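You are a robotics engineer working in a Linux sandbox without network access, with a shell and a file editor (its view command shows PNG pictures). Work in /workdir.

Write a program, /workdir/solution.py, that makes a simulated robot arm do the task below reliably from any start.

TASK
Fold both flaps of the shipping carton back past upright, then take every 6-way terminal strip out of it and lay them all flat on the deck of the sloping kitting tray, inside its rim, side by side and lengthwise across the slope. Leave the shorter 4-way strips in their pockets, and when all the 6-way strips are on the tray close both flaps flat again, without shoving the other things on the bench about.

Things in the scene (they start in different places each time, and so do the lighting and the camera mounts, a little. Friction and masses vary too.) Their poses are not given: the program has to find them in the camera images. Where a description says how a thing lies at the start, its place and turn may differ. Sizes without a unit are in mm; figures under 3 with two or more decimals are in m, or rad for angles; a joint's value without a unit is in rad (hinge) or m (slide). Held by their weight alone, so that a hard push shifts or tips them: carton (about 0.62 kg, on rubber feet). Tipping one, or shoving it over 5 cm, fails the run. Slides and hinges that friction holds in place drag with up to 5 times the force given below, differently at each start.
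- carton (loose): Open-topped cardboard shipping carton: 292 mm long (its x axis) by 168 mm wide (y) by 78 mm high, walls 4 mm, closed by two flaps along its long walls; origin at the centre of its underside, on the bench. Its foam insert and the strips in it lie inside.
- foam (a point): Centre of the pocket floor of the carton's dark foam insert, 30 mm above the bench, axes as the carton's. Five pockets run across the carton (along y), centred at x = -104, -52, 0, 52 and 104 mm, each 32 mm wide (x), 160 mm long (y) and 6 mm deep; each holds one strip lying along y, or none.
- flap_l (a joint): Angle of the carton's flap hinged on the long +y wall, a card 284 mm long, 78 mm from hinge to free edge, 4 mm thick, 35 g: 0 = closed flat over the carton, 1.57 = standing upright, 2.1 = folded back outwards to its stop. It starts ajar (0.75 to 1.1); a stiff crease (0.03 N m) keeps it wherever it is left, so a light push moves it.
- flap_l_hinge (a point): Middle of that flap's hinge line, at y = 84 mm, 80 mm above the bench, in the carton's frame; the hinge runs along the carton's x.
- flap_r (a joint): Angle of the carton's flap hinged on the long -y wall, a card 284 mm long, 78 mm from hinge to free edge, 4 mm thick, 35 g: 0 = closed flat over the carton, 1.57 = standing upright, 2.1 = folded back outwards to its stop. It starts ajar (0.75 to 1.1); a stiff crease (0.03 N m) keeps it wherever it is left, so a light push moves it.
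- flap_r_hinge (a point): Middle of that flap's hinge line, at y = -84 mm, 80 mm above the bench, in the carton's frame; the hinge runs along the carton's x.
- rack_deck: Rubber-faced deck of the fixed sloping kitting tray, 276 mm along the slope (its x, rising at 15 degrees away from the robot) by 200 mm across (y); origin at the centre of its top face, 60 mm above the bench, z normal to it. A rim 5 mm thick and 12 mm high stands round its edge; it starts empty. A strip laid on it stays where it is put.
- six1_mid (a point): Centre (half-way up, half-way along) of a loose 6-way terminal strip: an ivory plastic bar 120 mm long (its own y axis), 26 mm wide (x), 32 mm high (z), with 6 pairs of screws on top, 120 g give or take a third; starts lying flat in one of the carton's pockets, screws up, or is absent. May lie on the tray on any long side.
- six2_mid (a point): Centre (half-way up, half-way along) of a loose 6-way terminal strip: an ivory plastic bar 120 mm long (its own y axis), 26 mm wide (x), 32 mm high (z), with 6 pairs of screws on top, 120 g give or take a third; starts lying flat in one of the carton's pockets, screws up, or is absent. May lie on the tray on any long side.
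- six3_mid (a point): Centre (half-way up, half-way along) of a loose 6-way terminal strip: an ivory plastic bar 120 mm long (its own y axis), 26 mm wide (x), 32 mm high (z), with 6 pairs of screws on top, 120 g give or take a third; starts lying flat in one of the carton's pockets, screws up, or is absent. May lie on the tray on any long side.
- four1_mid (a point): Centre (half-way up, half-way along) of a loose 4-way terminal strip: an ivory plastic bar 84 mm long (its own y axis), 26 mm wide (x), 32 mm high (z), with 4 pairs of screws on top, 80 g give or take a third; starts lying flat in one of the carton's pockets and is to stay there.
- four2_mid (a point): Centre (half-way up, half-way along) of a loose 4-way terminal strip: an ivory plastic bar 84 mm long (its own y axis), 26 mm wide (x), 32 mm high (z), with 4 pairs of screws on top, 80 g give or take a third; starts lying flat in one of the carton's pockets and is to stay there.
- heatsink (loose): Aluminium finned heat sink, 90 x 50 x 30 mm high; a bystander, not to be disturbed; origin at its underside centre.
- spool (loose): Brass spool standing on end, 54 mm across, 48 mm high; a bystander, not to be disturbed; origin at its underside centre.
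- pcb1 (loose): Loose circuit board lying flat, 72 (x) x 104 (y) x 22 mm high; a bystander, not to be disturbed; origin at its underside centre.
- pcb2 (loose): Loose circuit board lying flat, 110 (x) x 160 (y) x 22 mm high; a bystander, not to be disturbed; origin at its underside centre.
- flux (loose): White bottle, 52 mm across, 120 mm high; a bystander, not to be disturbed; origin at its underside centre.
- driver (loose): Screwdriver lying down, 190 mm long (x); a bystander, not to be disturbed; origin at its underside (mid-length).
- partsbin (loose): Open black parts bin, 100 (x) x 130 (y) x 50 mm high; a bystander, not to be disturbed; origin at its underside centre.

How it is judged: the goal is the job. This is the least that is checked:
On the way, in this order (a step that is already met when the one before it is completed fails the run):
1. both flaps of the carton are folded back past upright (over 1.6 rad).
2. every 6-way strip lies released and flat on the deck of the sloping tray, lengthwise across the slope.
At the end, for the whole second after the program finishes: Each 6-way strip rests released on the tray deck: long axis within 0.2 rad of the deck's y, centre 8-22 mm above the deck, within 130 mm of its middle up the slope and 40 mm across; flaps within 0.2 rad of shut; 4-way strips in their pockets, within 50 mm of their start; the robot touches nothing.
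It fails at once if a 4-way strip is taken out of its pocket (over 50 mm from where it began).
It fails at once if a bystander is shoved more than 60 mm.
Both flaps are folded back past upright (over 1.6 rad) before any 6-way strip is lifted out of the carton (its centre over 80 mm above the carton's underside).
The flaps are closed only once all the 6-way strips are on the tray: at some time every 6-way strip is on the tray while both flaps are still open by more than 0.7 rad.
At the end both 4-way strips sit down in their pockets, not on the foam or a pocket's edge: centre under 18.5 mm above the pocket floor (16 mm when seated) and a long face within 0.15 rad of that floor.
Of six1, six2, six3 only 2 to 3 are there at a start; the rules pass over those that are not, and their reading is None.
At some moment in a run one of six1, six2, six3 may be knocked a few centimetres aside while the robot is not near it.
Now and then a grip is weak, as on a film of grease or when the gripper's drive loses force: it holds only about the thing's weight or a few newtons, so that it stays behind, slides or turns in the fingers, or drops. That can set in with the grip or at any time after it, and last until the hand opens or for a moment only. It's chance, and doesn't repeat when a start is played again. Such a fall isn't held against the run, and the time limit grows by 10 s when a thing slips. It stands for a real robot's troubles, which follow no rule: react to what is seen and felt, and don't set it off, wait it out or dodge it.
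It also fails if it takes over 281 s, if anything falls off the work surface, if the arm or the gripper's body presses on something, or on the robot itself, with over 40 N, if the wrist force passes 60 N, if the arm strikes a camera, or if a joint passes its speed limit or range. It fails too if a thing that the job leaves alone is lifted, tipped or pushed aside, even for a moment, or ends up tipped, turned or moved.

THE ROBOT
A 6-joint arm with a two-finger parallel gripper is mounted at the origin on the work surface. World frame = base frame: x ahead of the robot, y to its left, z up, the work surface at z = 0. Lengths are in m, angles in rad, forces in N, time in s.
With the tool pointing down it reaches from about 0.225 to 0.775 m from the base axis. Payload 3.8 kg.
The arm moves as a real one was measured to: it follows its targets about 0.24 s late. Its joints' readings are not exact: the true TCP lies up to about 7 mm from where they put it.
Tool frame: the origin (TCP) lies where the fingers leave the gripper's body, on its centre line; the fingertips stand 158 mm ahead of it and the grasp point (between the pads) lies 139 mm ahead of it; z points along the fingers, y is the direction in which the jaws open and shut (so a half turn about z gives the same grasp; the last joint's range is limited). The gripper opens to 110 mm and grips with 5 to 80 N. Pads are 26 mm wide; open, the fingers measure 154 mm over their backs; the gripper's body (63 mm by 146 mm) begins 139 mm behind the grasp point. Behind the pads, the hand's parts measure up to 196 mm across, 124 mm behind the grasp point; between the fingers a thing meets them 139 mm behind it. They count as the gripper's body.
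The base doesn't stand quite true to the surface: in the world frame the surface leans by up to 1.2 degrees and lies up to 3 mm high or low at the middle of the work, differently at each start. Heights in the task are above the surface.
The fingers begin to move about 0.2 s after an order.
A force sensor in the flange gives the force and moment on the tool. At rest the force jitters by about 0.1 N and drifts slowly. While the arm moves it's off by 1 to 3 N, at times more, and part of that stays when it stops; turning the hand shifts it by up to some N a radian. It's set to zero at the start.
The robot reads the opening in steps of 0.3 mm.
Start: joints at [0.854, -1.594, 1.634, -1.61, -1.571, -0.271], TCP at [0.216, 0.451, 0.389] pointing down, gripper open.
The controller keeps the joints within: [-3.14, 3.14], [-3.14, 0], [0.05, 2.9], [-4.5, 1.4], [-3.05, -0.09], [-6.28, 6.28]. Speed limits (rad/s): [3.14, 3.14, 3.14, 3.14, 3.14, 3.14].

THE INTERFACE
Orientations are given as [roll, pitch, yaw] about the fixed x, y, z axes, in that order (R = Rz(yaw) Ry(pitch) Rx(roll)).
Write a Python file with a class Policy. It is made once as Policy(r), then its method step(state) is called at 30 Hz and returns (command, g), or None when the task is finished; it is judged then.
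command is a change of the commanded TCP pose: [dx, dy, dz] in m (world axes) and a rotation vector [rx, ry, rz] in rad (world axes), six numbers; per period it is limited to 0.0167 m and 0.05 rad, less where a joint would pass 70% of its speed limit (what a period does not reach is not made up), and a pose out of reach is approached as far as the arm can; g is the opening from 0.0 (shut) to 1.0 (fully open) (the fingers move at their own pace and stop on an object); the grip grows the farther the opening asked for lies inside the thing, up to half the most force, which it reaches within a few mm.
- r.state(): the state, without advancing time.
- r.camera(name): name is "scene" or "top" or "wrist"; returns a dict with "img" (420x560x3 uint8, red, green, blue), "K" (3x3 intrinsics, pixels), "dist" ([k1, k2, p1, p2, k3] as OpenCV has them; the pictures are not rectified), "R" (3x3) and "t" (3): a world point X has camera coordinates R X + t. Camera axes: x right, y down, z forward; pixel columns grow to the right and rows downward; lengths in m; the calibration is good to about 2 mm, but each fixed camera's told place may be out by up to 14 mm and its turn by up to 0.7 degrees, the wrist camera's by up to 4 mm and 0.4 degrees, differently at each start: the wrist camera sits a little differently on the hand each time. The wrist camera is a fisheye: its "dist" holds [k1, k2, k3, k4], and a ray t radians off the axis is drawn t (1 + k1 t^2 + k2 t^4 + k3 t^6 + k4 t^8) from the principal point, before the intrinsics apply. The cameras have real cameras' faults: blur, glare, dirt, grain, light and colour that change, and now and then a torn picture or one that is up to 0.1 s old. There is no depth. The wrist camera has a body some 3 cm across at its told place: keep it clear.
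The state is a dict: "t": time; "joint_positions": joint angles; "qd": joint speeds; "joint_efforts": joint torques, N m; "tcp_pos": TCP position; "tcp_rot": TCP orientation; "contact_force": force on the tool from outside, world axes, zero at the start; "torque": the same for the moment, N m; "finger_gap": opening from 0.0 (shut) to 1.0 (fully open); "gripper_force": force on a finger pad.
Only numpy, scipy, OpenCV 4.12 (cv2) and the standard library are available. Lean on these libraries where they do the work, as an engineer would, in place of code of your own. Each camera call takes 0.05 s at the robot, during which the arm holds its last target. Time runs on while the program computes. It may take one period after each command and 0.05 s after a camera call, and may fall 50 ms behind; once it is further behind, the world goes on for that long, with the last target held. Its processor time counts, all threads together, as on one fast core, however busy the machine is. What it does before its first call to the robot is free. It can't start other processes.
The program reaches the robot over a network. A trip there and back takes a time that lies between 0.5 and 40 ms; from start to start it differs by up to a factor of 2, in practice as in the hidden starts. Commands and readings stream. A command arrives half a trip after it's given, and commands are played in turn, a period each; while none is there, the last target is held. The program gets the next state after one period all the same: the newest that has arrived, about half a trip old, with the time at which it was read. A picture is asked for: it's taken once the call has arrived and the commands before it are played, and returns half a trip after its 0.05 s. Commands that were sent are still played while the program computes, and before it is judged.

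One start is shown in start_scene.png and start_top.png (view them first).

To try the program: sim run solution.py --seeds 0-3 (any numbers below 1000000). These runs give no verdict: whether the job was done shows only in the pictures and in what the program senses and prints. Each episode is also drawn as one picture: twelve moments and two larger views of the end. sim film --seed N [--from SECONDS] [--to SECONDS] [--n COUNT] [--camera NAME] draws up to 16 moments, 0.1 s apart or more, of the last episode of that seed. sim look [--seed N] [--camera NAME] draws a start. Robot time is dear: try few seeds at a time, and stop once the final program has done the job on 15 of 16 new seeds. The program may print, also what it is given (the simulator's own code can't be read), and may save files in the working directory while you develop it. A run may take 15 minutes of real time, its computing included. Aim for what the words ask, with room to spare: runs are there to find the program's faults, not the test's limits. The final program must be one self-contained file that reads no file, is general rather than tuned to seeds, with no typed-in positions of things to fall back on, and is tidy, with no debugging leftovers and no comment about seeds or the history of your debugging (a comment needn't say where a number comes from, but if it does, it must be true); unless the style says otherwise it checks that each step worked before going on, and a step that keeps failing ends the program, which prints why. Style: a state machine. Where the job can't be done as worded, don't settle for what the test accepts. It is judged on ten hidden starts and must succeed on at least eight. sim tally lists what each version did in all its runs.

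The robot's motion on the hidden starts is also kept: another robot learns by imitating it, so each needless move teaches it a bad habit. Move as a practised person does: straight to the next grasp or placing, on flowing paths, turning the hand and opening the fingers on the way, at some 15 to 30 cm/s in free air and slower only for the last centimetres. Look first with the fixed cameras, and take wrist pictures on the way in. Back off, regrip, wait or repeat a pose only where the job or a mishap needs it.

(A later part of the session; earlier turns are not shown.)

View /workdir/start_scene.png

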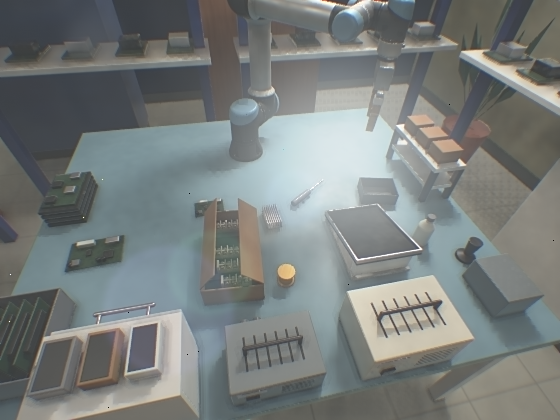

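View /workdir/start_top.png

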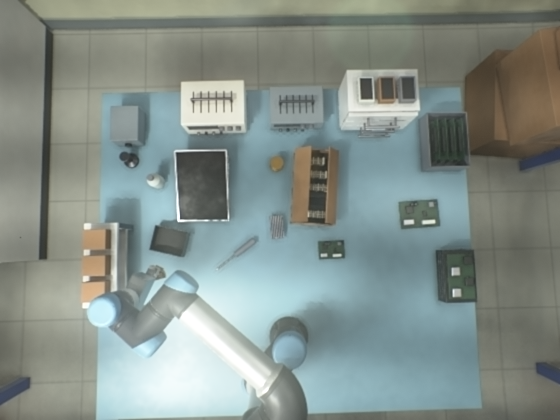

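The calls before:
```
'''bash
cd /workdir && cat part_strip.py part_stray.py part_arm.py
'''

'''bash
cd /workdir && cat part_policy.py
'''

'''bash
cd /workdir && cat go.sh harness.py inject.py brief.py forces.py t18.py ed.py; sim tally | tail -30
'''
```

```text


# ---------------------------------------------------------------- strips

class Strip:
    """The frame is at the strip's centre, with y along it."""

    def __init__(self, frame, length):
        self.frame, self.length = frame, length
        self.half = np.array([STRIP_WIDTH, length, STRIP_HEIGHT]) / 2

    def carried_by(self, parent):
        return Strip(parent @ self.frame, self.length)


# A walled dark floor: half sizes inside the walls, and the heights of floor, strip seat and wall top.
Well = namedtuple("Well", "half floor seat top")
CARTON_WELL = Well(CARTON_HALF - 0.004, FOAM_TOP, POCKET_FLOOR, WALL_TOP)
TRAY_WELL = Well(DECK_HALF - 0.005, 0.0, 0.0, RIM_TOP)
CELL = 0.002


def strip_evidence(view, frame, well):
    """A grid of points over a well, and for each +1 on ivory, -1 on the dark floor, 0 if it is hidden."""
    points = grid(*(np.arange(-h, h + CELL / 2, CELL) for h in well.half), well.seat + 0.8 * STRIP_HEIGHT)
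    pixels, eye = view.project(frame(points)), frame.local(view.camera.p)
    known = sample(view.clear, pixels) > 0.99
    for z in well.floor, well.top:
        crossing = eye + (points - eye) * (z - eye[2]) / (points[0, 0, 2] - eye[2])
        known &= np.all(abs(crossing[..., :2]) < well.half - 0.004, -1)
    if known.mean() < 0.3:
        return points, np.zeros(known.shape, np.float32)
    plan, span = sample(view.image, pixels), np.ones((3, 9))

    # Ivory is brighter and warmer than the floor beside it...
    bright = cv2.GaussianBlur(plan @ np.float32([0.6, 0.4, -0.65]), (0, 0), 0.8)
    bright -= cv2.morphologyEx(np.where(known, bright, 255), cv2.MORPH_OPEN, np.ones((31, 9)))
    bright = cv2.morphologyEx(np.where(known, bright, 0), cv2.MORPH_CLOSE, span)
    share = ramp(bright / max(np.percentile(bright[known], 96), 20), 0.13, 0.53)

    # ...and where haze or shade dims it, its ribs still show.
    grey = cv2.blur(plan.mean(2), (1, 5))
    ribs = cv2.morphologyEx(np.where(known, grey, 255), cv2.MORPH_TOPHAT, span[:1])
    ribs = cv2.erode(cv2.morphologyEx(np.where(known, ribs, 0), cv2.MORPH_CLOSE, np.ones((1, 13))), span[:, :1])
    noise, level = np.percentile(ribs[known], (30, 94))
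    share = np.maximum(share, ramp((ribs - 2 * noise) / max(level, 40), 0.1, 0.3))
    return points, np.where(known, 2 * share - 1 + 1e-6, 0).astype(np.float32)


def flat_strips(view, frame, well, lengths):
    """The strips that lie in a well roughly along its y axis, in the well's frame."""
    points, evidence = strip_evidence(view, frame, well)
    angles = np.arange(-5, 6) * 0.06

    def bar(x, y):
        return 2 * patch(x, y, 0.014, min(lengths) / 2, CELL) - patch(x, y, 0.022, min(lengths) / 2, CELL)

    response = correlate(evidence, CELL, 0.066, bar, angles)
    along = np.arange(-0.12, 0.1201, 0.001)
    strips = []
    for _ in POCKETS:
        a, i, j = np.unravel_index(response.argmax(), response.shape)
        if response[a, i, j] * CELL ** 2 < 0.001:
            break
        near = (response[:, max(i - 1, 0):i + 2, j].max(1) - 0.93 * response[a, i, j]).clip(0)
        axis = Frame((*points[i, j, :2], well.seat + STRIP_HEIGHT / 2), turn(z=np.average(angles, weights=near)))
        response[:, abs(axis.local(points)[..., 0]) < 0.024] = 0
        band = axis(grid(np.linspace(-0.008, 0.008, 5), along, 0))
        cells = ((band[..., :2] - points[0, 0, :2]) / CELL)[..., ::-1]
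        profile, seen = (sample(image, cells).mean(0) for image in (evidence, np.float32(evidence != 0)))
        fits = []
        for length in lengths:
            window = np.r_[-np.ones(8), np.ones(round(length * 1000) + 5), -np.ones(8)]
            score = np.correlate(profile, window, "same")
            middle = along[score > score.max() - 1.5].mean()
            fits.append((score.max(), score.max() / (np.correlate(seen, abs(window), "same")[score.argmax()] + 10), middle, length))
        _, quality, middle, length = max(fits)
        DEBUG.append("%d x%.0f y%.0f a%.2f r%.2f q%.2f m%.0f|" % (length*1e3, *axis((0, middle, 0))[:2]*1e3, np.arctan2(axis.R[1,0],axis.R[0,0]),0, quality, abs(fits[0][0]-fits[-1][0])))
        if quality > 0.55:
            strips.append(Strip(axis @ Frame((0, middle, 0)), length))
    DEBUG.append(evidence)
    return strips


def still_there(view, frame, well, strip):
    """Whether what can be seen of a strip in a well shows it where it was."""
    points, evidence = strip_evidence(view, frame, well)
    x, y = np.moveaxis(abs(strip.frame.local(points))[..., :2] - strip.half[:2], -1, 0)

    def mean(region, otherwise):
        values = evidence[region & (evidence != 0)]
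        return values.mean() if len(values) >= 12 else otherwise

    DEBUG.append(("still", mean((x < -0.003) & (y < -0.003), -1), mean((x < -0.003) & (abs(y + 0.008) < 0.005), -1), mean((x < 0) & (abs(y - 0.012) < 0.004), -1), mean((abs(x - 0.011) < 0.003) & (y < 0), 1)))
    return (mean((x < -0.003) & (y < -0.003), -1) > 0.3 and mean((x < -0.003) & (abs(y + 0.008) < 0.005), -1) > -0.3
            and mean((x < 0) & (abs(y - 0.012) < 0.004), -1) < -0.2 and mean((abs(x - 0.011) < 0.003) & (y < 0), 1) < -0.4)
DEBUG=[]


# ---------------------------------------------------------------- strips that have fallen or been knocked

def tint(colours):
    """Log ratios of red to green and green to blue, which shade leaves much the same."""
    return -np.diff(np.log(colours + 8), axis=-1)


def learn_ivory(view, strips):
    """The tint of the brighter parts of some known strips."""
    face, image = grid(np.linspace(-0.01, 0.01, 6), np.linspace(-0.04, 0.04, 40), 0.01), view.smooth()
    colours = np.vstack([sample(image, view.project(s.frame(face))).reshape(-1, 3) for s in strips])
    return np.median(tint(colours[colours[:, 1] >= np.percentile(colours[:, 1], 60)]), 0).clip(0.02)


class IvoryMap:
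    """A view sorted by colour into ivory (+1), other things (-1) and unknown (0), and into bench or not."""

    def __init__(self, view, ivory, accounted_for):
        self.view, image = view, view.smooth()
        for strip in accounted_for:
            view.hide(strip.frame(CORNERS * strip.half))
        (red, yellow), green = np.moveaxis(tint(image), -1, 0), image[..., 1]
        self.bench = ((red < ivory[0] - 0.11) & (yellow < ivory[1] - 0.08)).astype(np.float32)
        light = np.percentile(np.append(green[self.bench * view.clear > 0], 100), 88)
        hue = (ramp(yellow / ivory[1], 0.25, 0.5) * ramp(yellow, 0.30, 0.22)
               * ramp(abs(red - ivory[0] - 0.4 * (yellow - ivory[1])), 0.06, 0.035))
        hue = np.maximum(hue, 0.8 * (image.min(-1) > 248))
        brightest = cv2.dilate(np.float32(hue * green), np.ones((31, 31))) + 1
        share = np.float32(hue * ramp(green / light, 0.42, 0.55)
                           * np.maximum(ramp(green / light, 0.58, 0.68), ramp(green / brightest, 0.48, 0.6)))
        share = cv2.morphologyEx(share * view.clear, cv2.MORPH_CLOSE, cv2.getStructuringElement(cv2.MORPH_ELLIPSE, (5, 5)))
        self.ivory = cv2.GaussianBlur((2 * share - 1) * view.clear, (0, 0), 1.2)

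    def best_bar(self, centre, radius, rejected=()):
        """The likeliest strip near a point, as x, y and yaw, or None."""
        step, yaws = 0.004, np.arange(-0.9, np.pi - 0.9, np.pi / 20)
        span = np.arange(-radius - 0.07, radius + 0.07, step)
        points = grid(centre[0] + span, centre[1] + span, 0.04)

        def bar(x, y):
            core = patch(x, y, 0.012, 0.052, step)
            ring = patch(x, y, 0.032, 0.078, step) - patch(x, y, 0.022, 0.068, step)
            return (core / core.sum() - ring / ring.sum()) / 2

        response = correlate(sample(self.ivory, self.view.project(points)), step, 0.085, bar, yaws)
        allowed = np.linalg.norm(points[..., :2], axis=-1) < REACH[1]
        allowed &= np.linalg.norm(points[..., :2] - centre[:2], axis=-1) < radius
        for place in rejected:
            allowed &= np.linalg.norm(points[..., :2] - place[:2], axis=-1) > 0.04
        a, i, j = np.unravel_index((response * allowed).argmax(), response.shape)
        DEBUG.append(response[a, i, j])
        return np.append(points[i, j, :2], yaws[a]) if response[a, i, j] > 0.35 else None

    def agreement(self, poses):
        """How well each bar (rows of x, y, z, yaw, pitch) matches the ivory, up to 1."""
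        centre, yaw, pitch = poses[:, :3], poses[:, 3], poses[:, 4]
        axis = np.stack([-np.sin(yaw) * np.cos(pitch), np.cos(yaw) * np.cos(pitch), np.sin(pitch)], 1)
        ray = unit(centre - self.view.camera.p)
        side = np.cross(axis, ray)
        slant = abs(np.sum(axis * ray, 1)) / np.linalg.norm(side, axis=1).clip(0.3)
        reach = (SIX / 2 + 0.014 * slant)[:, None] * axis

        def mean(shares, beyond, offsets):
            u, v = (a.reshape(-1, 1, 1) for a in np.meshgrid(shares, offsets))
            points = centre + u * reach + np.sign(u) * beyond * axis + v * unit(side)
            return sample(self.ivory, self.view.project(points)).mean(0)

        run, core = np.linspace(-0.85, 0.85, 10), (-0.011, 0, 0.011)
        return (0.36 * (mean(run, 0, core) - mean(run, 0, (-0.022, 0.022)))
                + 0.14 * (mean((-1, 1), -0.005, core) - mean((-1, 1), 0.005, core)))


def minimise(cost, low, high):
    """The global minimum of a cost that takes many candidates at once, one per column."""
    return differential_evolution(cost, np.column_stack([low, high]), popsize=20, maxiter=45, tol=0.002, rng=0,
                                  recombination=0.9, polish=False, vectorized=True, updating="deferred")


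def fit_strip(maps, guess):
    """The pose in space of a 6-way strip seen from several places, or None if it is no such thing."""
    middle, slack = np.array([guess[0], guess[1], 0.07, guess[2], 0]), np.array([0.045, 0.045, 0.06, 0.45, 1.1])
    best = minimise(lambda poses: 0.03 * abs(poses[4]) - np.mean([m.agreement(poses.T) for m in maps], 0),
                    middle - slack, middle + slack)
    frame = Frame(best.x[:3], turn(z=best.x[3]) @ turn(x=best.x[4]))
    ends = frame(grid(np.linspace(-0.006, 0.006, 3), np.array([-0.052, 0.052]), 0))
    full_length = np.max([sample(m.ivory, m.view.project(ends)).mean(0) for m in maps], 0).min() > -0.2
    DEBUG.append(("fit", best.x, round(-best.fun, 2), np.max([sample(m.ivory, m.view.project(ends)).mean(0) for m in maps], 0)))
    frame.p[2] -= 0.005     # the lit top face shows best, which makes a strip seem higher than it is
    return Strip(frame, SIX) if full_length and -best.fun > 0.36 else None


# A fingertip pose and opening. The tips are `along` the strip from its centre and `depth` below it.
Grasp = namedtuple("Grasp", "pose opening along depth careful")


def pocket_grasp(carton, strip):
    """The grasp for a seated strip. In an end pocket the outer finger has to clear the wall too."""
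    x, y, z = strip.frame.p
    x = np.clip((x + POCKETS[pocket_of(strip)]) / 2, -0.1035, 0.1035)
    return Grasp(carton.frame @ Frame((x, y, z - 0.004), GRASP), OPEN, 0.0, 0.004, False)


def stray_grasp(strip, solids, maps, failed):
    """The grasp of a strip in any place that best keeps the hand clear of what is round it."""
    pitch = np.arcsin(strip.frame.R[2, 1])
    left_over = pitch - np.clip(pitch, -0.5, 0.5)
    frame = strip.frame @ Frame(R=turn(x=-left_over))
    solids = [solid for solid in solids if box_distance(frame.p, *solid) < 0.15]

    # The hand's outline: sign of the finger, distance from its pad's face, place along the strip, height.
    backs = [(min(0.003 + 0.41 * h, 0.026), PAD_HALF_WIDTH, h) for h in np.r_[0:0.05:0.007, 0.055:0.14:0.014]]
    body = [(0.055, 0.032, 0.143), (0.0, 0.032, 0.158)]
    side, out, lengthwise, height = np.array([(s, d, e * w, h) for d, w, h in backs + body
                                              for s in SIDES for e in SIDES]).T[..., None]

    def in_world(x, y, z, along, shift, depth, roll, opening):
        return frame(np.stack(np.broadcast_arrays(shift + x * np.cos(roll) + z * np.sin(roll), along * np.cos(left_over) + y,
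                                                  along * np.sin(left_over) - depth + z * np.cos(roll) - x * np.sin(roll)), -1))

    def cost(choice):
        along, shift, depth, roll, opening = choice
        hand = in_world(side * (opening / 2 + out), lengthwise, height, *choice)
        clearance = np.min([box_distance(hand, *solid).min(0) for solid in solids], 0)
        play = opening / 2 * np.cos(roll) - abs(shift) - STRIP_HEIGHT / 2

        # Other things have no model. Where the tips come down they show as ivory, or as a lack of bench colour.
        spots = in_world(side[:16] * (opening / 2 + 0.6 * out[:16] + 0.002), lengthwise[:16] * np.tile([1, 1, 0.3, 0.3], 4)[:, None],
                         depth + 0.006, *choice)
        ivory, bench = (np.array([sample(layer(m), m.view.project(spots)) for m in maps])
                        for layer in (lambda m: m.ivory, lambda m: m.bench))
        crowding = 25 * (ivory.min(0) + 0.5).clip(0).mean(0) - 10 * bench.max(0).mean(0)
        tips = in_world(0, 0, 0, *choice)
        again = sum(np.exp(-np.sum((tips - place) ** 2, -1) / 0.008 ** 2) for place in failed)
        return (((0.006 - clearance).clip(0) / 0.003) ** 2 + ((0.008 - play).clip(0) / 0.003) ** 2 + crowding + 4 * again
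                + (along / 0.03) ** 2 + 80 * abs(shift) - 250 * depth + 4 * abs(roll) + 20 * opening + 20)

    best = minimise(cost, (-0.046, -0.012, -0.002, -0.45, 0.036), (0.046, 0.012, 0.007, 0.45, 0.054))
    along, _, depth, roll, opening = best.x
    DEBUG.append(("grasp", best.x, round(best.fun - 20, 1)))
    return Grasp(Frame(in_world(0, 0, 0, *best.x), frame.R @ turn(y=roll) @ GRASP), opening, along, depth, True)


# ---------------------------------------------------------------- motion

# Hand axes for a grasp from above, in the frame of the strip: the jaws open across it.
GRASP = np.array([[0.0, -1, 0], [-1, 0, 0], [0, 0, -1]])
OPEN, SQUEEZE, EMPTY_GAP, FIRM_GRIP = 0.036, 0.014, 0.020, 35.0
FAST, BRISK, SLOW, CREEP = 0.28, 0.15, 0.07, 0.018
ACCELERATION, TURN_RATE = 1.0, 1.0

# A fingertip position and hand orientation, the speed on the way there, and how widely to round it.
Via = namedtuple("Via", "p R speed blend", defaults=(FAST, 0.04))


def trajectory(start, vias, first_speed, last_speed):
    """Fingertip poses, a period apart, along the rounded polygon through the vias."""
    knots = [Via(start.p, start.R)]
    for via in vias:
        if np.linalg.norm(via.p - knots[-1].p) > 1e-4:
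            knots.append(via)
    if len(knots) < 2:
        return []
    corners = np.array([k.p for k in knots])
    legs = np.linalg.norm(np.diff(corners, axis=0), axis=1)
    marks = np.r_[0, np.cumsum(legs)]
    along = np.linspace(0, marks[-1], int(marks[-1] / 0.001) + 5)
    points = np.stack([np.interp(along, marks, c) for c in corners.T], 1)
    directions = unit(np.diff(corners, axis=0))
    share = np.where((np.arange(len(legs)) == 0) | (np.arange(len(legs)) == len(legs) - 1), 0.9, 0.5) * legs
    for i in range(1, len(legs)):
        radius = min(knots[i].blend, share[i - 1], share[i])
        depth = np.clip(radius - abs(along - marks[i]), 0, None)
        points += (depth ** 2 / (4 * radius))[:, None] * (directions[i] - directions[i - 1])

    rotations = Rotation.from_matrix([k.R for k in knots])
    turns = (rotations[1:] * rotations[:-1].inv()).magnitude() + 1e-6
    limits = np.minimum([k.speed for k in knots[1:]], TURN_RATE * legs / turns)
    speed = limits[np.clip(np.searchsorted(marks, along) - 1, 0, len(legs) - 1)]
    steps = np.linalg.norm(np.diff(points, axis=0), axis=1) + 1e-9
    bend = np.linalg.norm(np.diff(unit(np.diff(points, axis=0)), axis=0), axis=1) / steps[1:]
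    speed[1:-1] = np.minimum(speed[1:-1], np.sqrt(1.5 * ACCELERATION / (bend + 1e-6)))
    speed[0], speed[-1] = min(speed[0], first_speed), min(speed[-1], last_speed)
    gain = 2 * ACCELERATION * np.r_[0, np.cumsum(steps)]
    squared = np.minimum.accumulate(speed ** 2 - gain) + gain
    speed = np.sqrt(np.clip(np.minimum.accumulate((squared + gain)[::-1])[::-1] - gain, 0, None))
    times = np.r_[0, np.cumsum(2 * steps / (speed[1:] + speed[:-1]))]
    ticks = np.linspace(0, times[-1], int(np.ceil(times[-1] / PERIOD)) + 1)[1:]
    at = np.interp(ticks, times, along)
    return [Frame(p, R) for p, R in zip(np.stack([np.interp(at, along, c) for c in points.T], 1),
                                        Slerp(marks, rotations)(at).as_matrix())]


class Arm:
    """Streams fingertip motions. The methods that take time are generators of (command, g)."""

    def __init__(self, state):
        self.held_width = STRIP_WIDTH
        self.sense(state)
        self.target, self.speed, self.opening = self.tip, 0.0, STROKE

    def sense(self, state):
        self.time = state["t"]
        self.tool = Frame(state["tcp_pos"], Rotation.from_euler("xyz", state["tcp_rot"]).as_matrix())
        self.tip = self.tool @ Frame(FINGER_LENGTH * UP)
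        self.gap, self.grip = state["finger_gap"] * STROKE, state["gripper_force"]
        self.force = np.array(state["contact_force"])
        if self.grip > FIRM_GRIP:
            self.held_width = self.gap

    def command(self, pose):
        old, self.target = self.target, pose
        shift = pose(-FINGER_LENGTH * UP) - old(-FINGER_LENGTH * UP)
        return np.r_[shift, Rotation.from_matrix(pose.R @ old.R.T).as_rotvec()], self.opening / STROKE

    def move(self, *vias, onward=0.0, stop_if=lambda: False):
        """Follow the vias, ending at the speed `onward`. Returns False if stop_if cut it short."""
        poses = trajectory(self.target, vias, self.speed, onward)
        self.speed = 0.0
        for pose in poses:
            if stop_if():
                return False
            yield self.command(pose)
        self.speed = onward
        return True

    def wait(self, until, timeout):
        """Hold the target until a condition is met. Returns whether it was."""
        self.speed, end = 0.0, self.time + timeout
        while not until() and self.time < end:
            yield self.command(self.target)
        return until()

    def lag(self):
        return np.linalg.norm(self.tip.p - self.target.p)

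    def settle(self, within=0.004):
        """Let the arm catch up. If it cannot reach the target, take its own pose as the target."""
        if not (yield from self.wait(lambda: self.lag() < within, 1.2)) and self.lag() > 0.004:
            self.target = self.tip

    def recoil(self):
        """Stop short of the target at once, a little back from where the fingertips are."""
        goal = self.tip(-0.003 * UP)
        while (distance := np.linalg.norm(goal - self.target.p)) > 1e-6:
            yield self.command(Frame(self.target.p + (goal - self.target.p) * min(0.016 / distance, 1), self.target.R))

    def pushed(self, limit):
        """A test for the force having changed by more than the limit from what it is now."""
        start = self.force
        return lambda: np.linalg.norm(self.force - start) > limit
```

```text


# ---------------------------------------------------------------- the job

FOLDED_BACK, SHUT = 1.72, 0.14      # flap angles that count as done
OVER_FLAPS, CARRY_HEIGHT, SEARCH_HEIGHT = 0.182, 0.195, 0.21    # fingertip heights
SLOTS = -0.06, 0.0, 0.06            # places up the slope of the deck
MOST_VISITS, TIME_LIMIT = 12, 270.0


class State(Enum):
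    SURVEY = auto()
    APPROACH = auto()
    OPEN_FLAPS = auto()
    TAKE_STOCK = auto()
    GRASP = auto()
    CARRY = auto()
    PLACE = auto()
    CHECK_TRAY = auto()
    COME_BACK = auto()
    SEARCH = auto()
    CLOSE_FLAPS = auto()
    FINAL_CHECK = auto()
    DONE = auto()


class Failure(Exception):
    """A step has kept failing."""


def pocket_of(strip):
    return int(abs(POCKETS - strip.frame.p[0]).argmin())


def seated(strip):
    return abs(strip.frame.p[0] - POCKETS[pocket_of(strip)]) < 0.006 and abs(yaw_of(strip.frame)) < 0.11


def well_laid(strip):
    """Whether a strip lies across the slope and clear of the rim."""
    corners = strip.frame(CORNERS * strip.half)[:, :2]
    return abs(yaw_of(strip.frame)) < 0.13 and np.all(abs(corners) < TRAY_WELL.half - (0.006, 0.0))


class Policy:
    """Each state is the generator method of the same name: it yields commands and returns the next state."""

    def __init__(self, r):
        self.robot, self.arm = r, None
        self.state, self.commands = State.SURVEY, self.run()
        self.carton = self.tray = None
        self.camera_to_tool = self.mount_error = self.ivory = None
        self.total = 0                      # how many 6-way strips there are
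        self.fours, self.waiting = [], []   # strips seated in the carton, in its frame
        self.laid = []                      # strips laid on the tray, in the deck's frame
        self.hold = self.slot = None        # the present grasp and the place it is bound for
        self.failed_grasps = []
        self.tray_slack = 0.02              # how far the tray may be from where it is thought to be
        self.recount = False                # a stray strip seemed well laid, so the tray was counted again
        self.closed = False

    def step(self, state):
        if self.arm is None:
            self.arm = Arm(state)
        self.arm.sense(state)
        return next(self.commands, None)

    def run(self):
        visits = Counter()
        try:
            while self.state is not State.DONE:
                visits[self.state] += 1
                if visits[self.state] > MOST_VISITS or self.arm.time > TIME_LIMIT:
                    raise Failure("it has been tried too often or for too long")
                LOG("%.1f" % self.arm.time, self.state.name)
                self.state = yield from getattr(self, self.state.name.lower())()
            print(f"Done: {len(self.laid)} six-way strips lie on the tray and the carton is closed.")
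        except Failure as why:
            print(f"Stopped in {self.state.name}: {why}.")

    # ---- looking

    def wrist_view(self, holding=False):
        view = View(self.robot.camera("wrist"), fisheye=True)
        tool = view.camera @ self.camera_to_tool
        view.camera.p -= tool.R @ self.mount_error
        view.hide_hand(tool, self.arm.gap)
        if holding:
            centre = self.hold.along, 0, FINGER_LENGTH - self.hold.depth
            view.hide(tool(CORNERS * (0.068, self.arm.gap / 2 + 0.005, 0.018) + centre))
        return view

    def sight(self, model, slack=0.0, holding=False):
        """Fit a model to a wrist picture and return the view, lined up with the model.

        A picture taken on the move may be old: it only adjusts a pose that is known already,
        and if it is at odds with that pose it is taken again at rest.
        """
        for attempt in range(4):
            resting, before = self.arm.lag() < 0.005, model.q.copy()
            view = self.wrist_view(holding)
            share = model.refit(view) if attempt else model.fit(view, slack)
            expected = np.linalg.norm(model.q[:3] - before[:3]) < slack + 0.006
            LOG("  sight %s %.2f" % (type(model).__name__, share), (model.q[:3] - before[:3]) * 1e3, model.q[3:], resting)
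            if (expected or attempt) if share >= GOOD_FIT else (expected and attempt and share > 0.2):
                if not (resting or slack):
                    camera = model.frame.inverse() @ view.camera
                    model.q[:6] += 0.6 * (before - model.q)[:6]
                    view.camera = model.frame @ camera
                return view
            model.q = before
            yield from self.arm.settle()
        raise Failure(f"the {type(model).__name__.lower()} cannot be made out")

    def read_tray(self, view, tray):
        return [strip for strip in flat_strips(view, tray.frame, TRAY_WELL, (SIX,)) if well_laid(strip)]

    def read_carton(self, view):
        """The 4-way and the 6-way strips in view. A pocket that began with a 4-way strip keeps it."""
        strips = flat_strips(view, self.carton.frame, CARTON_WELL, (SIX, FOUR))
        homes = {pocket_of(strip) for strip in self.fours}
        short = [s for s in strips if (pocket_of(s) in homes if homes else s.length == FOUR)]
        return short, sorted((s for s in strips if s not in short), key=lambda s: s.frame.p[0])

    def known_strips(self):
        return ([strip.carried_by(self.carton.frame) for strip in self.fours + self.waiting]
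                + [strip.carried_by(self.tray.frame) for strip in self.laid])

    def bench_height(self, point):
        weights = [1 / (np.linalg.norm(point[:2] - m.q[:2]) + 0.01) for m in (self.carton, self.tray)]
        return np.average([self.carton.q[2], self.tray.q[2]], weights=weights)

    def rest_on_support(self, strip):
        """Lay a measured strip exactly on the deck, foam or bench, if that is where it seems to lie."""
        supports = ((self.tray.frame, DECK_HALF, 0.015), (self.carton.frame, CARTON_WELL.half, 0.049),
                    (Frame(self.bench_height(strip.frame.p) * UP), np.full(2, np.inf), 0.015))
        for frame, half, height in supports:
            pose = frame.inverse() @ strip.frame
            ends = pose([(0, -SIX / 2, 0), (0, SIX / 2, 0)])
            if np.all(abs(ends[:, :2]) < half) and -0.016 < pose.p[2] - height < 0.013 and abs(pose.R[2, 1]) < 0.2:
                return Strip(frame @ Frame((*pose.p[:2], height), turn(z=np.arctan2(-pose.R[0, 1], pose.R[1, 1]))), SIX)
        return strip

    # ---- ways

    def over_carton(self, x, y, z, *pace):
        return Via(self.carton.frame((x, y, z)), self.carton.frame.R @ GRASP, *pace)

    def over_tray(self, x, y, z, *pace):
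        return Via(self.tray.frame((x, y, z)), self.tray.frame.R @ GRASP, *pace)

    def viewpoint(self, below):
        """The pose, within reach, that puts the wrist camera over a point."""
        place = np.asarray(below)[:2] + self.carton.frame.R[:2, :2] @ (0, -0.095)
        place = unit(place) * np.clip(np.linalg.norm(place), REACH[0] + 0.04, REACH[1] - 0.03)
        return Via(np.append(place, SEARCH_HEIGHT), self.carton.frame.R @ GRASP)

    def way(self, start, end, height, margin):
        """Vias to `end` from a start (either may be in the carton) that pass the flaps at the given height."""
        shares = np.linspace(0, 1, 41)
        line = self.carton.frame.local(start.p + shares[:, None] * (end.p - start.p))
        near = np.flatnonzero(np.all(abs(line[:, :2]) < np.add((0.146, 0.125), margin), 1))
        rotations = Slerp((0, 1), Rotation.from_matrix([start.R, end.R]))
        return [Via(self.carton.frame((*line[i, :2], height)), rotations(shares[i]).as_matrix(), FAST, 0.06)
                for i in near[[0, -1][:len(near)]] if line[i, 2] < height - 0.003] + [end]

    def travel(self, end, onward=0.0):
        """Take the empty hand somewhere, first lifting it clear of whatever it is among."""
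        here = self.arm.target
        clear = Via(here.p + max(0.14 - here.p[2], 0) * UP, here.R)
        yield from self.arm.move(clear, *self.way(clear, end, OVER_FLAPS, 0.025), onward=onward)

    def way_down(self, pose):
        """Vias to just above a stray strip. Beside the carton they go round the overhanging flap and push it aside."""
        x, y, z = self.carton.frame.local(pose.p)
        under_flap = abs(x) < 0.19 and HINGE_Y < abs(y) < 0.175
        top = self.carton.frame((x, np.sign(y) * 0.175, z)) if under_flap else pose.p
        heights = [(top, max(pose.p[2] + 0.09, OVER_FLAPS))] + under_flap * [(top, 0.125), (pose.p, 0.115)]
        return ([Via(np.append(p[:2], h), pose.R, BRISK if i else FAST, 0.02) for i, (p, h) in enumerate(heights)]
                + [Via(pose.p + 0.07 * UP, pose.R, BRISK), Via(pose.p + 0.04 * UP, pose.R, SLOW)])

    # ---- states

    def survey(self):
        """Find carton and tray from above, and see from the fingers how the wrist camera sits."""
        for _ in range(4):
            self.carton, self.tray = survey(View(self.robot.camera("top"), fisheye=False))
            if self.tray:
                break
            yield self.arm.command(self.arm.target)
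        else:
            raise Failure("the carton and the tray cannot both be found")
        for _ in range(3):
            view, fingers = View(self.robot.camera("wrist"), fisheye=True), Fingers(self.arm.tool, self.arm.gap)
            self.camera_to_tool = view.camera.inverse() @ self.arm.tool
            if fingers.fit(view, reaches=(4, 2)) > GOOD_FIT:
                self.mount_error = fingers.q
                return State.APPROACH
        raise Failure("the fingers cannot be made out in the wrist picture")

    def approach(self):
        self.arm.opening = OPEN
        yield from self.arm.move(self.over_carton(0, 0, 0.19))
        yield from self.arm.settle(0.015)
        from_above = self.carton.q[:3].copy()
        yield from self.sight(self.carton, slack=0.045)
        self.tray.q[:2] += self.carton.q[:2] - from_above[:2]
        self.tray.q[2] = self.carton.q[2]
        return State.OPEN_FLAPS

    def open_flaps(self):
        """Dip between the flaps and sweep each one back, rising with its edge so as not to rub on it."""
        for side in SIDES:
            if self.carton.flap(side) > FOLDED_BACK:
                continue
            angles = np.linspace(min(self.carton.flap(side), 1.4), np.pi / 2, 4)
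            ys = HINGE_Y - FLAP_WIDTH * np.cos(angles) - PAD_HALF_WIDTH - 0.002
            zs = HINGE_Z + FLAP_WIDTH * np.sin(angles) - (0.026, 0.021, 0.020, 0.020)
            entry = side * (ys[0] - 0.012)
            vias = [self.over_carton(0, entry, zs[0] - 0.004, FAST, 0.015)]
            vias += [self.over_carton(0, side * y, z, v, 0.01) for y, z, v in zip(ys, zs, (0.1, 0.1, BRISK, BRISK))]
            if self.carton.frame.local(self.arm.target.p)[2] > 0.17:
                vias.insert(0, self.over_carton(0, entry, 0.17))
            if not (yield from self.arm.move(*vias, self.over_carton(0, side * 0.095, zs[-1], BRISK),
                                             stop_if=self.arm.pushed(28))):
                yield from self.arm.recoil()
                yield from self.arm.move(Via(self.arm.target.p + 0.05 * UP, self.arm.target.R))
                return State.APPROACH
            yield from self.arm.settle(0.012)
            self.carton.expect_flap(side, 1.9)
        return State.TAKE_STOCK

    def take_stock(self):
        """With the camera over the carton, check the flaps and see which strips lie where."""
        for x in 0.0, 0.0, -0.04, 0.04:
            if x or abs(self.carton.frame.local(self.arm.target.p)[1] + 0.08) > 0.03:
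                yield from self.travel(self.over_carton(x, -0.07, OVER_FLAPS))
            yield from self.arm.settle(0.0049)
            view = yield from self.sight(self.carton)
            if min(self.carton.q[6:]) < FOLDED_BACK:
                return State.OPEN_FLAPS
            fours, sixes = self.read_carton(view)
            if self.total or (len(fours) == 2 and len(sixes) >= 2):
                break
        if not self.total:
            if len(fours) != 2:
                raise Failure("the 4-way strips cannot be told from the 6-way strips")
            self.fours, self.total = fours, max(len(sixes), 2)
            self.ivory = learn_ivory(view, [strip.carried_by(self.carton.frame) for strip in fours + sixes])
        self.waiting = [strip for strip in sixes if seated(strip)]
        self.total = min(max(self.total, len(sixes) + len(self.laid)), 3)
        if len(self.waiting) + len(self.laid) < self.total:
            return State.SEARCH
        if self.waiting:
            self.hold = pocket_grasp(self.carton, self.waiting.pop(0))
            return State.GRASP
        if len(fours) < 2 or not all(map(seated, fours)):
            print("A 4-way strip does not seem to sit properly in its pocket.")
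        return State.CLOSE_FLAPS

    def grasp(self):
        arm, pose = self.arm, self.hold.pose
        arm.opening = self.hold.opening
        if self.hold.careful:
            yield from arm.move(*self.way_down(pose), onward=CREEP)
            last, blocked = [Via(pose.p, pose.R, CREEP)], arm.pushed(9)
        else:
            last = [Via(pose(-0.07 * UP), pose.R), Via(pose(-0.02 * UP), pose.R, BRISK), Via(pose.p, pose.R, SLOW)]
            blocked = arm.pushed(12)
        yield from arm.move(*last, stop_if=blocked)
        yield from arm.wait(lambda: blocked() or arm.lag() < 0.006, 1.0)
        if blocked():
            yield from arm.recoil()
        short_by = np.linalg.norm(arm.target.p - pose.p)
        LOG("  short", short_by)
        for _ in range(3 if short_by < 0.012 else 0):
            arm.opening = SQUEEZE
            if (yield from arm.wait(lambda: arm.grip > FIRM_GRIP, 0.7)) and arm.gap > EMPTY_GAP:
                self.hold = self.hold._replace(depth=self.hold.depth - short_by)
                return State.CARRY
            LOG("  weak", arm.gap, arm.grip)
            missed, arm.opening = arm.gap < EMPTY_GAP, self.hold.opening
            yield from arm.wait(lambda: arm.gap > arm.opening - 0.003, 0.7)
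            if missed:
                break
        self.failed_grasps.append(pose.p)
        return State.SEARCH

    def carry(self):
        """Lift the strip and take it to just above the tray, where a picture settles its place."""
        arm, here = self.arm, self.arm.target
        self.slot = self.free_slot(np.empty(0))
        out = Via(here.p + 0.03 * UP, here.R, BRISK)
        height = CARRY_HEIGHT + 0.02 * self.hold.careful
        clear = Via(out.p + max(0.17 - out.p[2], 0) * UP, here.R, FAST, 0.06) if self.hold.careful else out
        above = self.over_tray(self.slot, self.hold.along, 0.09)
        if not (yield from arm.move(out, clear, *self.way(clear, above, height, 0.06), onward=0.1,
                                    stop_if=lambda: arm.gap < EMPTY_GAP)):
            return self.lost()
        view = yield from self.sight(self.tray, self.tray_slack, holding=True)
        self.tray_slack = 0.0
        points, evidence = strip_evidence(view, self.tray.frame, TRAY_WELL)
        taken = cv2.morphologyEx(evidence, cv2.MORPH_OPEN, np.ones((7, 9))) > 0.8
        self.slot = self.free_slot(points[taken & (abs(points[..., 1]) < 0.075), 0])
        LOG("  slot", self.slot)
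        return State.PLACE

    def free_slot(self, taken):
        """The lowest of the usual places on the deck that is free, or else the one with most room."""
        taken = np.concatenate([taken, [np.inf]] + [s.frame(CORNERS * s.half)[:, 0] for s in self.laid])

        def room(x):
            return abs(taken - x).min()

        return next((x for x in SLOTS if room(x) > 0.034), max(np.arange(-0.1, 0.101, 0.005), key=room))

    def lost(self):
        print("A strip has slipped out of the fingers.")
        self.arm.opening = OPEN
        return State.SEARCH

    def place(self):
        """Set the strip down with a light grip, so that it gives way in the fingers if it lands early."""
        arm, hold = self.arm, self.hold
        if arm.gap < EMPTY_GAP:
            return self.lost()
        height = max(STRIP_HEIGHT / 2 - 0.002 * hold.careful - hold.depth, 0.006)
        pressed, careful = arm.pushed(14), hold.careful

        def trouble():
            return arm.grip < 1 or pressed()

        if (yield from arm.move(self.over_tray(self.slot, hold.along, height + 0.05),
                                self.over_tray(self.slot, hold.along, height + (0.04 if careful else 0.028), BRISK),
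                                onward=SLOW if careful else BRISK, stop_if=trouble)):
            width = STRIP_WIDTH if arm.held_width < STRIP_WIDTH + 0.0005 else STRIP_HEIGHT
            arm.opening = max(width, arm.held_width + 0.0023) - 0.0013
            yield from arm.move(self.over_tray(self.slot, hold.along, height, SLOW / 2 if careful else SLOW), stop_if=trouble)
        yield from arm.wait(lambda: trouble() or arm.lag() < 0.005, 1.0)
        if trouble():
            LOG("  trouble", arm.grip, arm.force, self.tray.frame.local(arm.tip.p))
            yield from arm.recoil()
        arm.opening = max(OPEN, arm.held_width + 0.012)
        yield from arm.wait(lambda: arm.gap > arm.held_width + 0.004, 1.0)
        yield from arm.move(self.over_tray(self.slot, hold.along, height + 0.03, BRISK),
                            self.over_tray(self.slot, hold.along, 0.11), onward=0.1)
        return State.CHECK_TRAY

    def check_tray(self):
        """Count the strips that lie properly. If some are lacking, look again from a better place."""
        for attempt in range(2):
            if attempt:
                yield from self.travel(self.viewpoint(self.tray.frame.p))
                yield from self.arm.settle()
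            view = yield from self.sight(self.tray)
            self.laid = self.read_tray(view, self.tray)
            if len(self.laid) + len(self.waiting) >= self.total:
                return State.DONE if self.closed else State.COME_BACK
        return State.SEARCH

    def come_back(self):
        """Go to the next strip, or past the 4-way strips to the first flap, looking in on the way."""
        self.arm.opening = OPEN
        x, y = self.waiting[0].frame.p[:2] if self.waiting else (0, -0.13)
        yield from self.travel(self.over_carton(x, y, OVER_FLAPS), onward=0.1)
        view = yield from self.sight(self.carton)
        if min(self.carton.q[6:]) < FOLDED_BACK:
            return State.TAKE_STOCK
        if not self.waiting:
            fours, sixes = self.read_carton(view)
            return State.CLOSE_FLAPS if not sixes and len(fours) == 2 and all(map(seated, fours)) else State.TAKE_STOCK
        if not still_there(view, self.carton.frame, CARTON_WELL, self.waiting[0]):
            return State.TAKE_STOCK
        self.hold = pocket_grasp(self.carton, self.waiting.pop(0))
        return State.GRASP

    def search(self):
        """Find a 6-way strip that is neither seated nor laid, measure it from two sides and plan its grasp."""
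        middle = (self.carton.frame.p + self.tray.frame.p) / 2
        rejected = []
        for place in (self.arm.target.p, middle, self.tray.frame.p, self.carton.frame.p, middle * 0.55, middle * 1.3):
            seen = yield from self.ivory_map(place)
            while (guess := seen.best_bar(seen.view.camera.p, 0.28, rejected)) is not None and len(rejected) < 8:
                across = 0.06 * np.array([np.cos(guess[2]), np.sin(guess[2])])
                maps = []
                for spot in sorted((guess[:2] + across, guess[:2] - across),
                                   key=lambda p: np.linalg.norm(self.viewpoint(p).p - self.arm.target.p)):
                    maps.append((yield from self.ivory_map(spot)))
                strip = fit_strip(maps, guess)
                LOG("  stray", guess)
                if strip and not self.is_four(strip):
                    return self.adopt(self.rest_on_support(strip), maps)
                rejected.append(guess)
        raise Failure("a 6-way strip is missing and cannot be found")

    def is_four(self, strip):
        """Whether a strip lies just where a 4-way strip belongs."""
        pose = self.carton.frame.inverse() @ strip.frame
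        return (abs(pose.p[1]) < HINGE_Y and pose.p[2] < 0.062 and abs(pose.R[0, 1]) < 0.3
                and any(abs(pose.p[0] - four.frame.p[0]) < 0.014 for four in self.fours))

    def ivory_map(self, below):
        yield from self.travel(self.viewpoint(below))
        yield from self.arm.settle()
        view, nudged = self.wrist_view(), Carton(self.carton.q)
        if np.linalg.norm((view.camera.p - nudged.frame.p)[:2]) < 0.25 and nudged.refit(view) >= GOOD_FIT:
            self.carton = nudged
        for side in SIDES:      # a white label on the carton's long wall would pass for a strip
            if side * self.carton.frame.local(view.camera.p)[1] > 0.14:
                view.hide(self.carton.frame(CORNERS * (0.09, 0, 0.025) + (0, side * HINGE_Y, 0.045)))
        return IvoryMap(view, self.ivory, self.known_strips())

    def adopt(self, strip, maps):
        on_deck = strip.carried_by(self.tray.frame.inverse())
        LOG("  adopt", on_deck.frame.p, self.carton.frame.local(strip.frame.p))
        self.recount = not self.recount and abs(on_deck.frame.p[2] - 0.015) < 0.001 and well_laid(on_deck)
        if self.recount:
            return State.CHECK_TRAY
        bench = Frame((*strip.frame.p[:2], self.bench_height(strip.frame.p) - 0.1)), np.array([0.5, 0.5, 0.1])
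        solids = [bench] + self.carton.solids(strip.frame.p) + self.tray.solids(strip.frame.p)
        solids += [(known.frame, known.half) for known in self.known_strips()]
        self.hold = stray_grasp(strip, solids, maps, self.failed_grasps)
        return State.GRASP

    def close_flaps(self):
        """Reach behind each flap and follow it round and down with the fingertips."""
        arm = self.arm
        for side in SIDES[::-1]:
            angle = self.carton.flap(side)
            if angle < SHUT:
                continue
            if angle > 1.0:
                behind = HINGE_Y - FLAP_WIDTH * np.cos(angle) + PAD_HALF_WIDTH + 0.016
                vias = self.way(arm.target, self.over_carton(0, side * behind, OVER_FLAPS - 0.004), OVER_FLAPS, -0.02)
                if self.carton.flap(-side) < SHUT:
                    vias = [self.over_carton(0, -side * 0.03, 0.12), self.over_carton(0, side * 0.06, OVER_FLAPS), vias[-1]]
                vias += [self.over_carton(0, side * behind, 0.138, FAST, 0.015)]
                arc = np.linspace(np.pi / 2, 0.2, 6)
            else:
                vias, arc = [], np.linspace(angle + 0.4, 0.2, 4)
            vias += [self.over_carton(0, side * (HINGE_Y - 0.058 * np.cos(a) + PAD_HALF_WIDTH),
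                                      HINGE_Z + 0.002 + 0.058 * np.sin(a), BRISK) for a in arc]
            pressed = arm.pushed(14)
            yield from arm.move(*vias, self.over_carton(0, side * 0.039, 0.083, SLOW), stop_if=pressed)
            yield from arm.wait(lambda: pressed() or arm.lag() < 0.004, 1.0)
            if pressed():
                yield from arm.recoil()
            self.carton.expect_flap(side, 0.0)
        yield from arm.move(self.over_carton(0, 0, 0.16))
        return State.FINAL_CHECK

    def final_check(self):
        """See that the flaps are shut and, from above, that the strips still lie as they were laid."""
        yield from self.arm.settle(0.02)
        yield from self.sight(self.carton)
        if max(self.carton.q[6:]) > SHUT:
            return State.CLOSE_FLAPS
        self.closed = True
        view, tray = View(self.robot.camera("top"), fisheye=False), Tray(self.tray.q)
        if tray.refit(view) > GOOD_FIT and len(self.read_tray(view, tray)) >= self.total:
            return State.DONE
        yield from self.travel(self.viewpoint(self.tray.frame.p), onward=0.1)
        return State.CHECK_TRAY


def LOG(*a):
    np.set_printoptions(precision=3, suppress=True, linewidth=200)
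    d = [x for x in DEBUG if not isinstance(x, np.ndarray)]
    if d: print("    ", *d)
    DEBUG.clear()
    print(*a)
```

```text
cat part_vision.py part_strip.py part_stray.py part_arm.py part_policy.py harness.py $2 > dev.py; sim run dev.py --seeds $1 | python3 rn.py run > last.txt; python3 brief.py; python3 forces.py $1


import os as _os, pickle as _pk
_Inner=Policy
class _R:
    def __init__(s,r,f): s.r=r;s.f=f;s.st=None
    def state(s): return s.r.state()
    def camera(s,n):
        d=s.r.camera(n);_pk.dump(('shot',n,d,s.st),s.f);s.f.flush();return d
class Policy:
    def __init__(s,r):
        s.f=open('/workdir/data/run_%d.pkl'%_os.getpid(),'wb');s.r=_R(r,s.f);s.p=_Inner(s.r);print(_os.getpid())
    def step(s,st):
        s.r.st=st;o=s.p.step(st)
        if o is not None and 'inject' in globals(): o=inject(s.p,st,o)
        _pk.dump(('step',st,o,s.p.arm.target.p,str(getattr(s.p,'state',''))),s.f);s.f.flush();return o
_I=dict(n=0,t0=None,at=None,rng=None)
def inject(p,st,o):
    I=_I
    if p.state in (State.CARRY,State.PLACE):
        if I['t0'] is None:
            if I['rng'] is None: I['rng']=np.random.default_rng()
            I['t0']=st['t'];I['n']+=1
            T=1.7+abs(p.tray.q[1]-p.carton.q[1])/0.28
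            I['at']=I['rng'].uniform(0.0,T-1.1) if I['n'] in (1,3) else 99
            if I['at']<99: print('INJECT',round(I['at'],2),'of',round(T,2))
        if I['at']<st['t']-I['t0']<I['at']+0.22: return o[0],(p.arm.held_width+0.005)/STROKE
    else: I['t0']=None
    return o
import sys,re
o=''
for l in open('last.txt'):
    l=l.rstrip()
    if l.startswith('seed') and 'drawn' not in l: o+='\n'+l[:40]
    elif 'peaks' in l: o+=l[l.index('{'):]+'\n   '
    elif m:=re.match(r'\s+([\d.]+) ([A-Z_]+)$',l): o+=' '+m[2][:2]+m[2].split('_')[-1][:3].lower()*('_' in m[2])+m[1]
    elif m:=re.match(r'\s+sight (\w)\w+ ([\d.]+) \[(.*?)\]',l):
        d=sum(float(x)**2 for x in m[3].split())**.5
        if float(m[2])<.8 or (d>4 and not re.search(r'AP[\d.]+$',o)): o+=' <%s %s %.0f>'%(m[1],m[2],d)
    elif re.search(r'short 0.0$|slot -?0.0(6)?$|printed|drawn|survey|r0.00|still|^\d+ run',l) and 'grasp' not in l: pass
    else: o+=' ['+l.strip()+']'
print(re.sub(r'np.float\d+|array','',o))
from dbg import *
import sys
for s in sys.argv[1].split(','):
  sh,st=load(f'data/run_s{s}.pkl');o=[];last=-9
  for x in st:
    f=np.linalg.norm(x[1]['contact_force']);t=x[1]['t']
    if f>8:
        if t-last>.2:o.append([round(t,1),x[4][6:],0])
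        o[-1][2]=max(o[-1][2],round(f));last=t
  print(s,o)
exec(open('part_vision.py').read()+open('part_strip.py').read()+open('part_stray.py').read()+open('part_arm.py').read()+open('part_policy.py').read())
from dbg import *
import sys,time
np.set_printoptions(precision=3,suppress=True,linewidth=200)
ims=[]
for a in sys.argv[1:]:
    s,ts,*ex=a.split(':');sh,st=load(f'data/{s}.pkl');w=[x for x in sh if x[1]=='wrist']
    st0=w[0][3];tool=Frame(st0['tcp_pos'],Rotation.from_euler('xyz',st0['tcp_rot']).as_matrix());v0=View(w[0][2],True);c2t=v0.camera.inverse()@tool
    F=Fingers(tool,.11);F.fit(v0,reaches=(4,2))
    P=Policy(None);c,t=P.carton,P.tray=survey(View([x for x in sh if x[1]=='top'][0][2],False))
    def V(x):
        v=View(x[2],True);T=v.camera@c2t;v.camera.p-=T.R@F.q;v.hide_hand(T,x[3]['finger_gap']*.11);return v
    o=c.q.copy();c.fit(V(w[1]),0.045);t.q[:3]+=c.q[:3]-o[:3];c.q[6:]=1.9;v=V(w[2]);c.fit(v)
    P.fours,six=P.read_carton(v);P.waiting=six[int(ex[0]) if ex else 1:];iv=learn_ivory(v,[s.carried_by(c.frame) for s in P.fours+six])
    for x in w[3:]:
        vv=V(x)
        if abs(vv.camera.p[1]-t.q[1])<.1:
            T=Tray(t.q)
            if T.fit(vv,.02)>.9: t.q=T.q;break
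    k=min(range(len(w)),key=lambda i:abs(w[i][3]['t']-float(ts)))
    M=[IvoryMap(V(x),iv,P.known_strips()) for x in w[k-2:k+1]];DEBUG.clear()
    g=M[0].best_bar(M[0].view.camera.p,.28)
    if g is None: g=M[1].best_bar(M[1].view.camera.p,.28)
    t0=time.time();S=fit_strip(M[1:],g);print(a,end=' ')
    if S is None: LOG('none');continue
    S=P.rest_on_support(S);P.recount=True;P.adopt(S,M[1:]);LOG(round(time.time()-t0,2))
    for m in M[1:]:
        px=m.view.project(S.frame(CORNERS*S.half));lo=px.mean(0).astype(int)-50;G=P.hold
        for I in (m.view.image[...,::-1],np.dstack([(m.ivory+1)*127]*3))[:1+(m is M[2])]:
            im=cv2.resize(I[lo[1]:lo[1]+100,lo[0]:lo[0]+100].astype('u1'),None,fx=3,fy=3,interpolation=cv2.INTER_CUBIC)
            cv2.polylines(im,[cv2.convexHull(((px-lo+.5)*3).astype('i4'))],True,(0,0,255))
            for sd in SIDES: cv2.polylines(im,[((m.view.project(G.pose([(e*.013,sd*G.opening/2,0) for e in SIDES]))-lo+.5)*3).astype('i4')],False,(0,255,0),2)
            ims.append(im)
mont(ims,6,'m1.png')
def rep(f,*pairs):
    s=open(f).read()
    for a,b in zip(pairs[::2],pairs[1::2]):
        assert a in s,a
        s=s.replace(a,b)
    open(f,'w').write(s)
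def between(f,a,b,new):
    s=open(f).read();i=s.index(a);j=s.index(b,i);open(f,'w').write(s[:i]+new+s[j:])
version 1, probe0.py: 1 runs, on seeds 0; peak wrist force 0 N, highest fall 0 mm, largest shift of a thing to be left alone 0 mm
version 2, probe0.py: 11 runs, on seeds 1-11; peak wrist force 0 N, highest fall 0 mm, largest shift of a thing to be left alone 0 mm
version 3, probe1.py: 4 runs, on seeds 0,2,6,11; peak wrist force 1 N, highest fall 0 mm, largest shift of a thing to be left alone 0 mm
version 4, dev.py: 2 runs, on seeds 2,6; peak wrist force 45 N, highest fall 0 mm, largest shift of a thing to be left alone 373 mm
version 5, dev.py: 5 runs, on seeds 0,3,8-9,11; peak wrist force 34 N, highest fall 132 mm, largest shift of a thing to be left alone 40 mm
version 6, dev.py: 4 runs, on seeds 1,3-5; peak wrist force 23 N, highest fall 5 mm, largest shift of a thing to be left alone 0 mm
version 7, dev.py: 8 runs, on seeds 12-19; peak wrist force 78 N, highest fall 3 mm, largest shift of a thing to be left alone 32 mm
version 8, dev.py: 8 runs, on seeds 12,14,18,20-24; peak wrist force 17 N, highest fall 1 mm, largest shift of a thing to be left alone 1 mm
version 9, dev.py: 6 runs, on seeds 30-35; peak wrist force 26 N, highest fall 78 mm, largest shift of a thing to be left alone 0 mm
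version 10, dev.py: 8 runs, on seeds 40-47; peak wrist force 63 N, highest fall 118 mm, largest shift of a thing to be left alone 298 mm
The program as it stands hasn't run.
```

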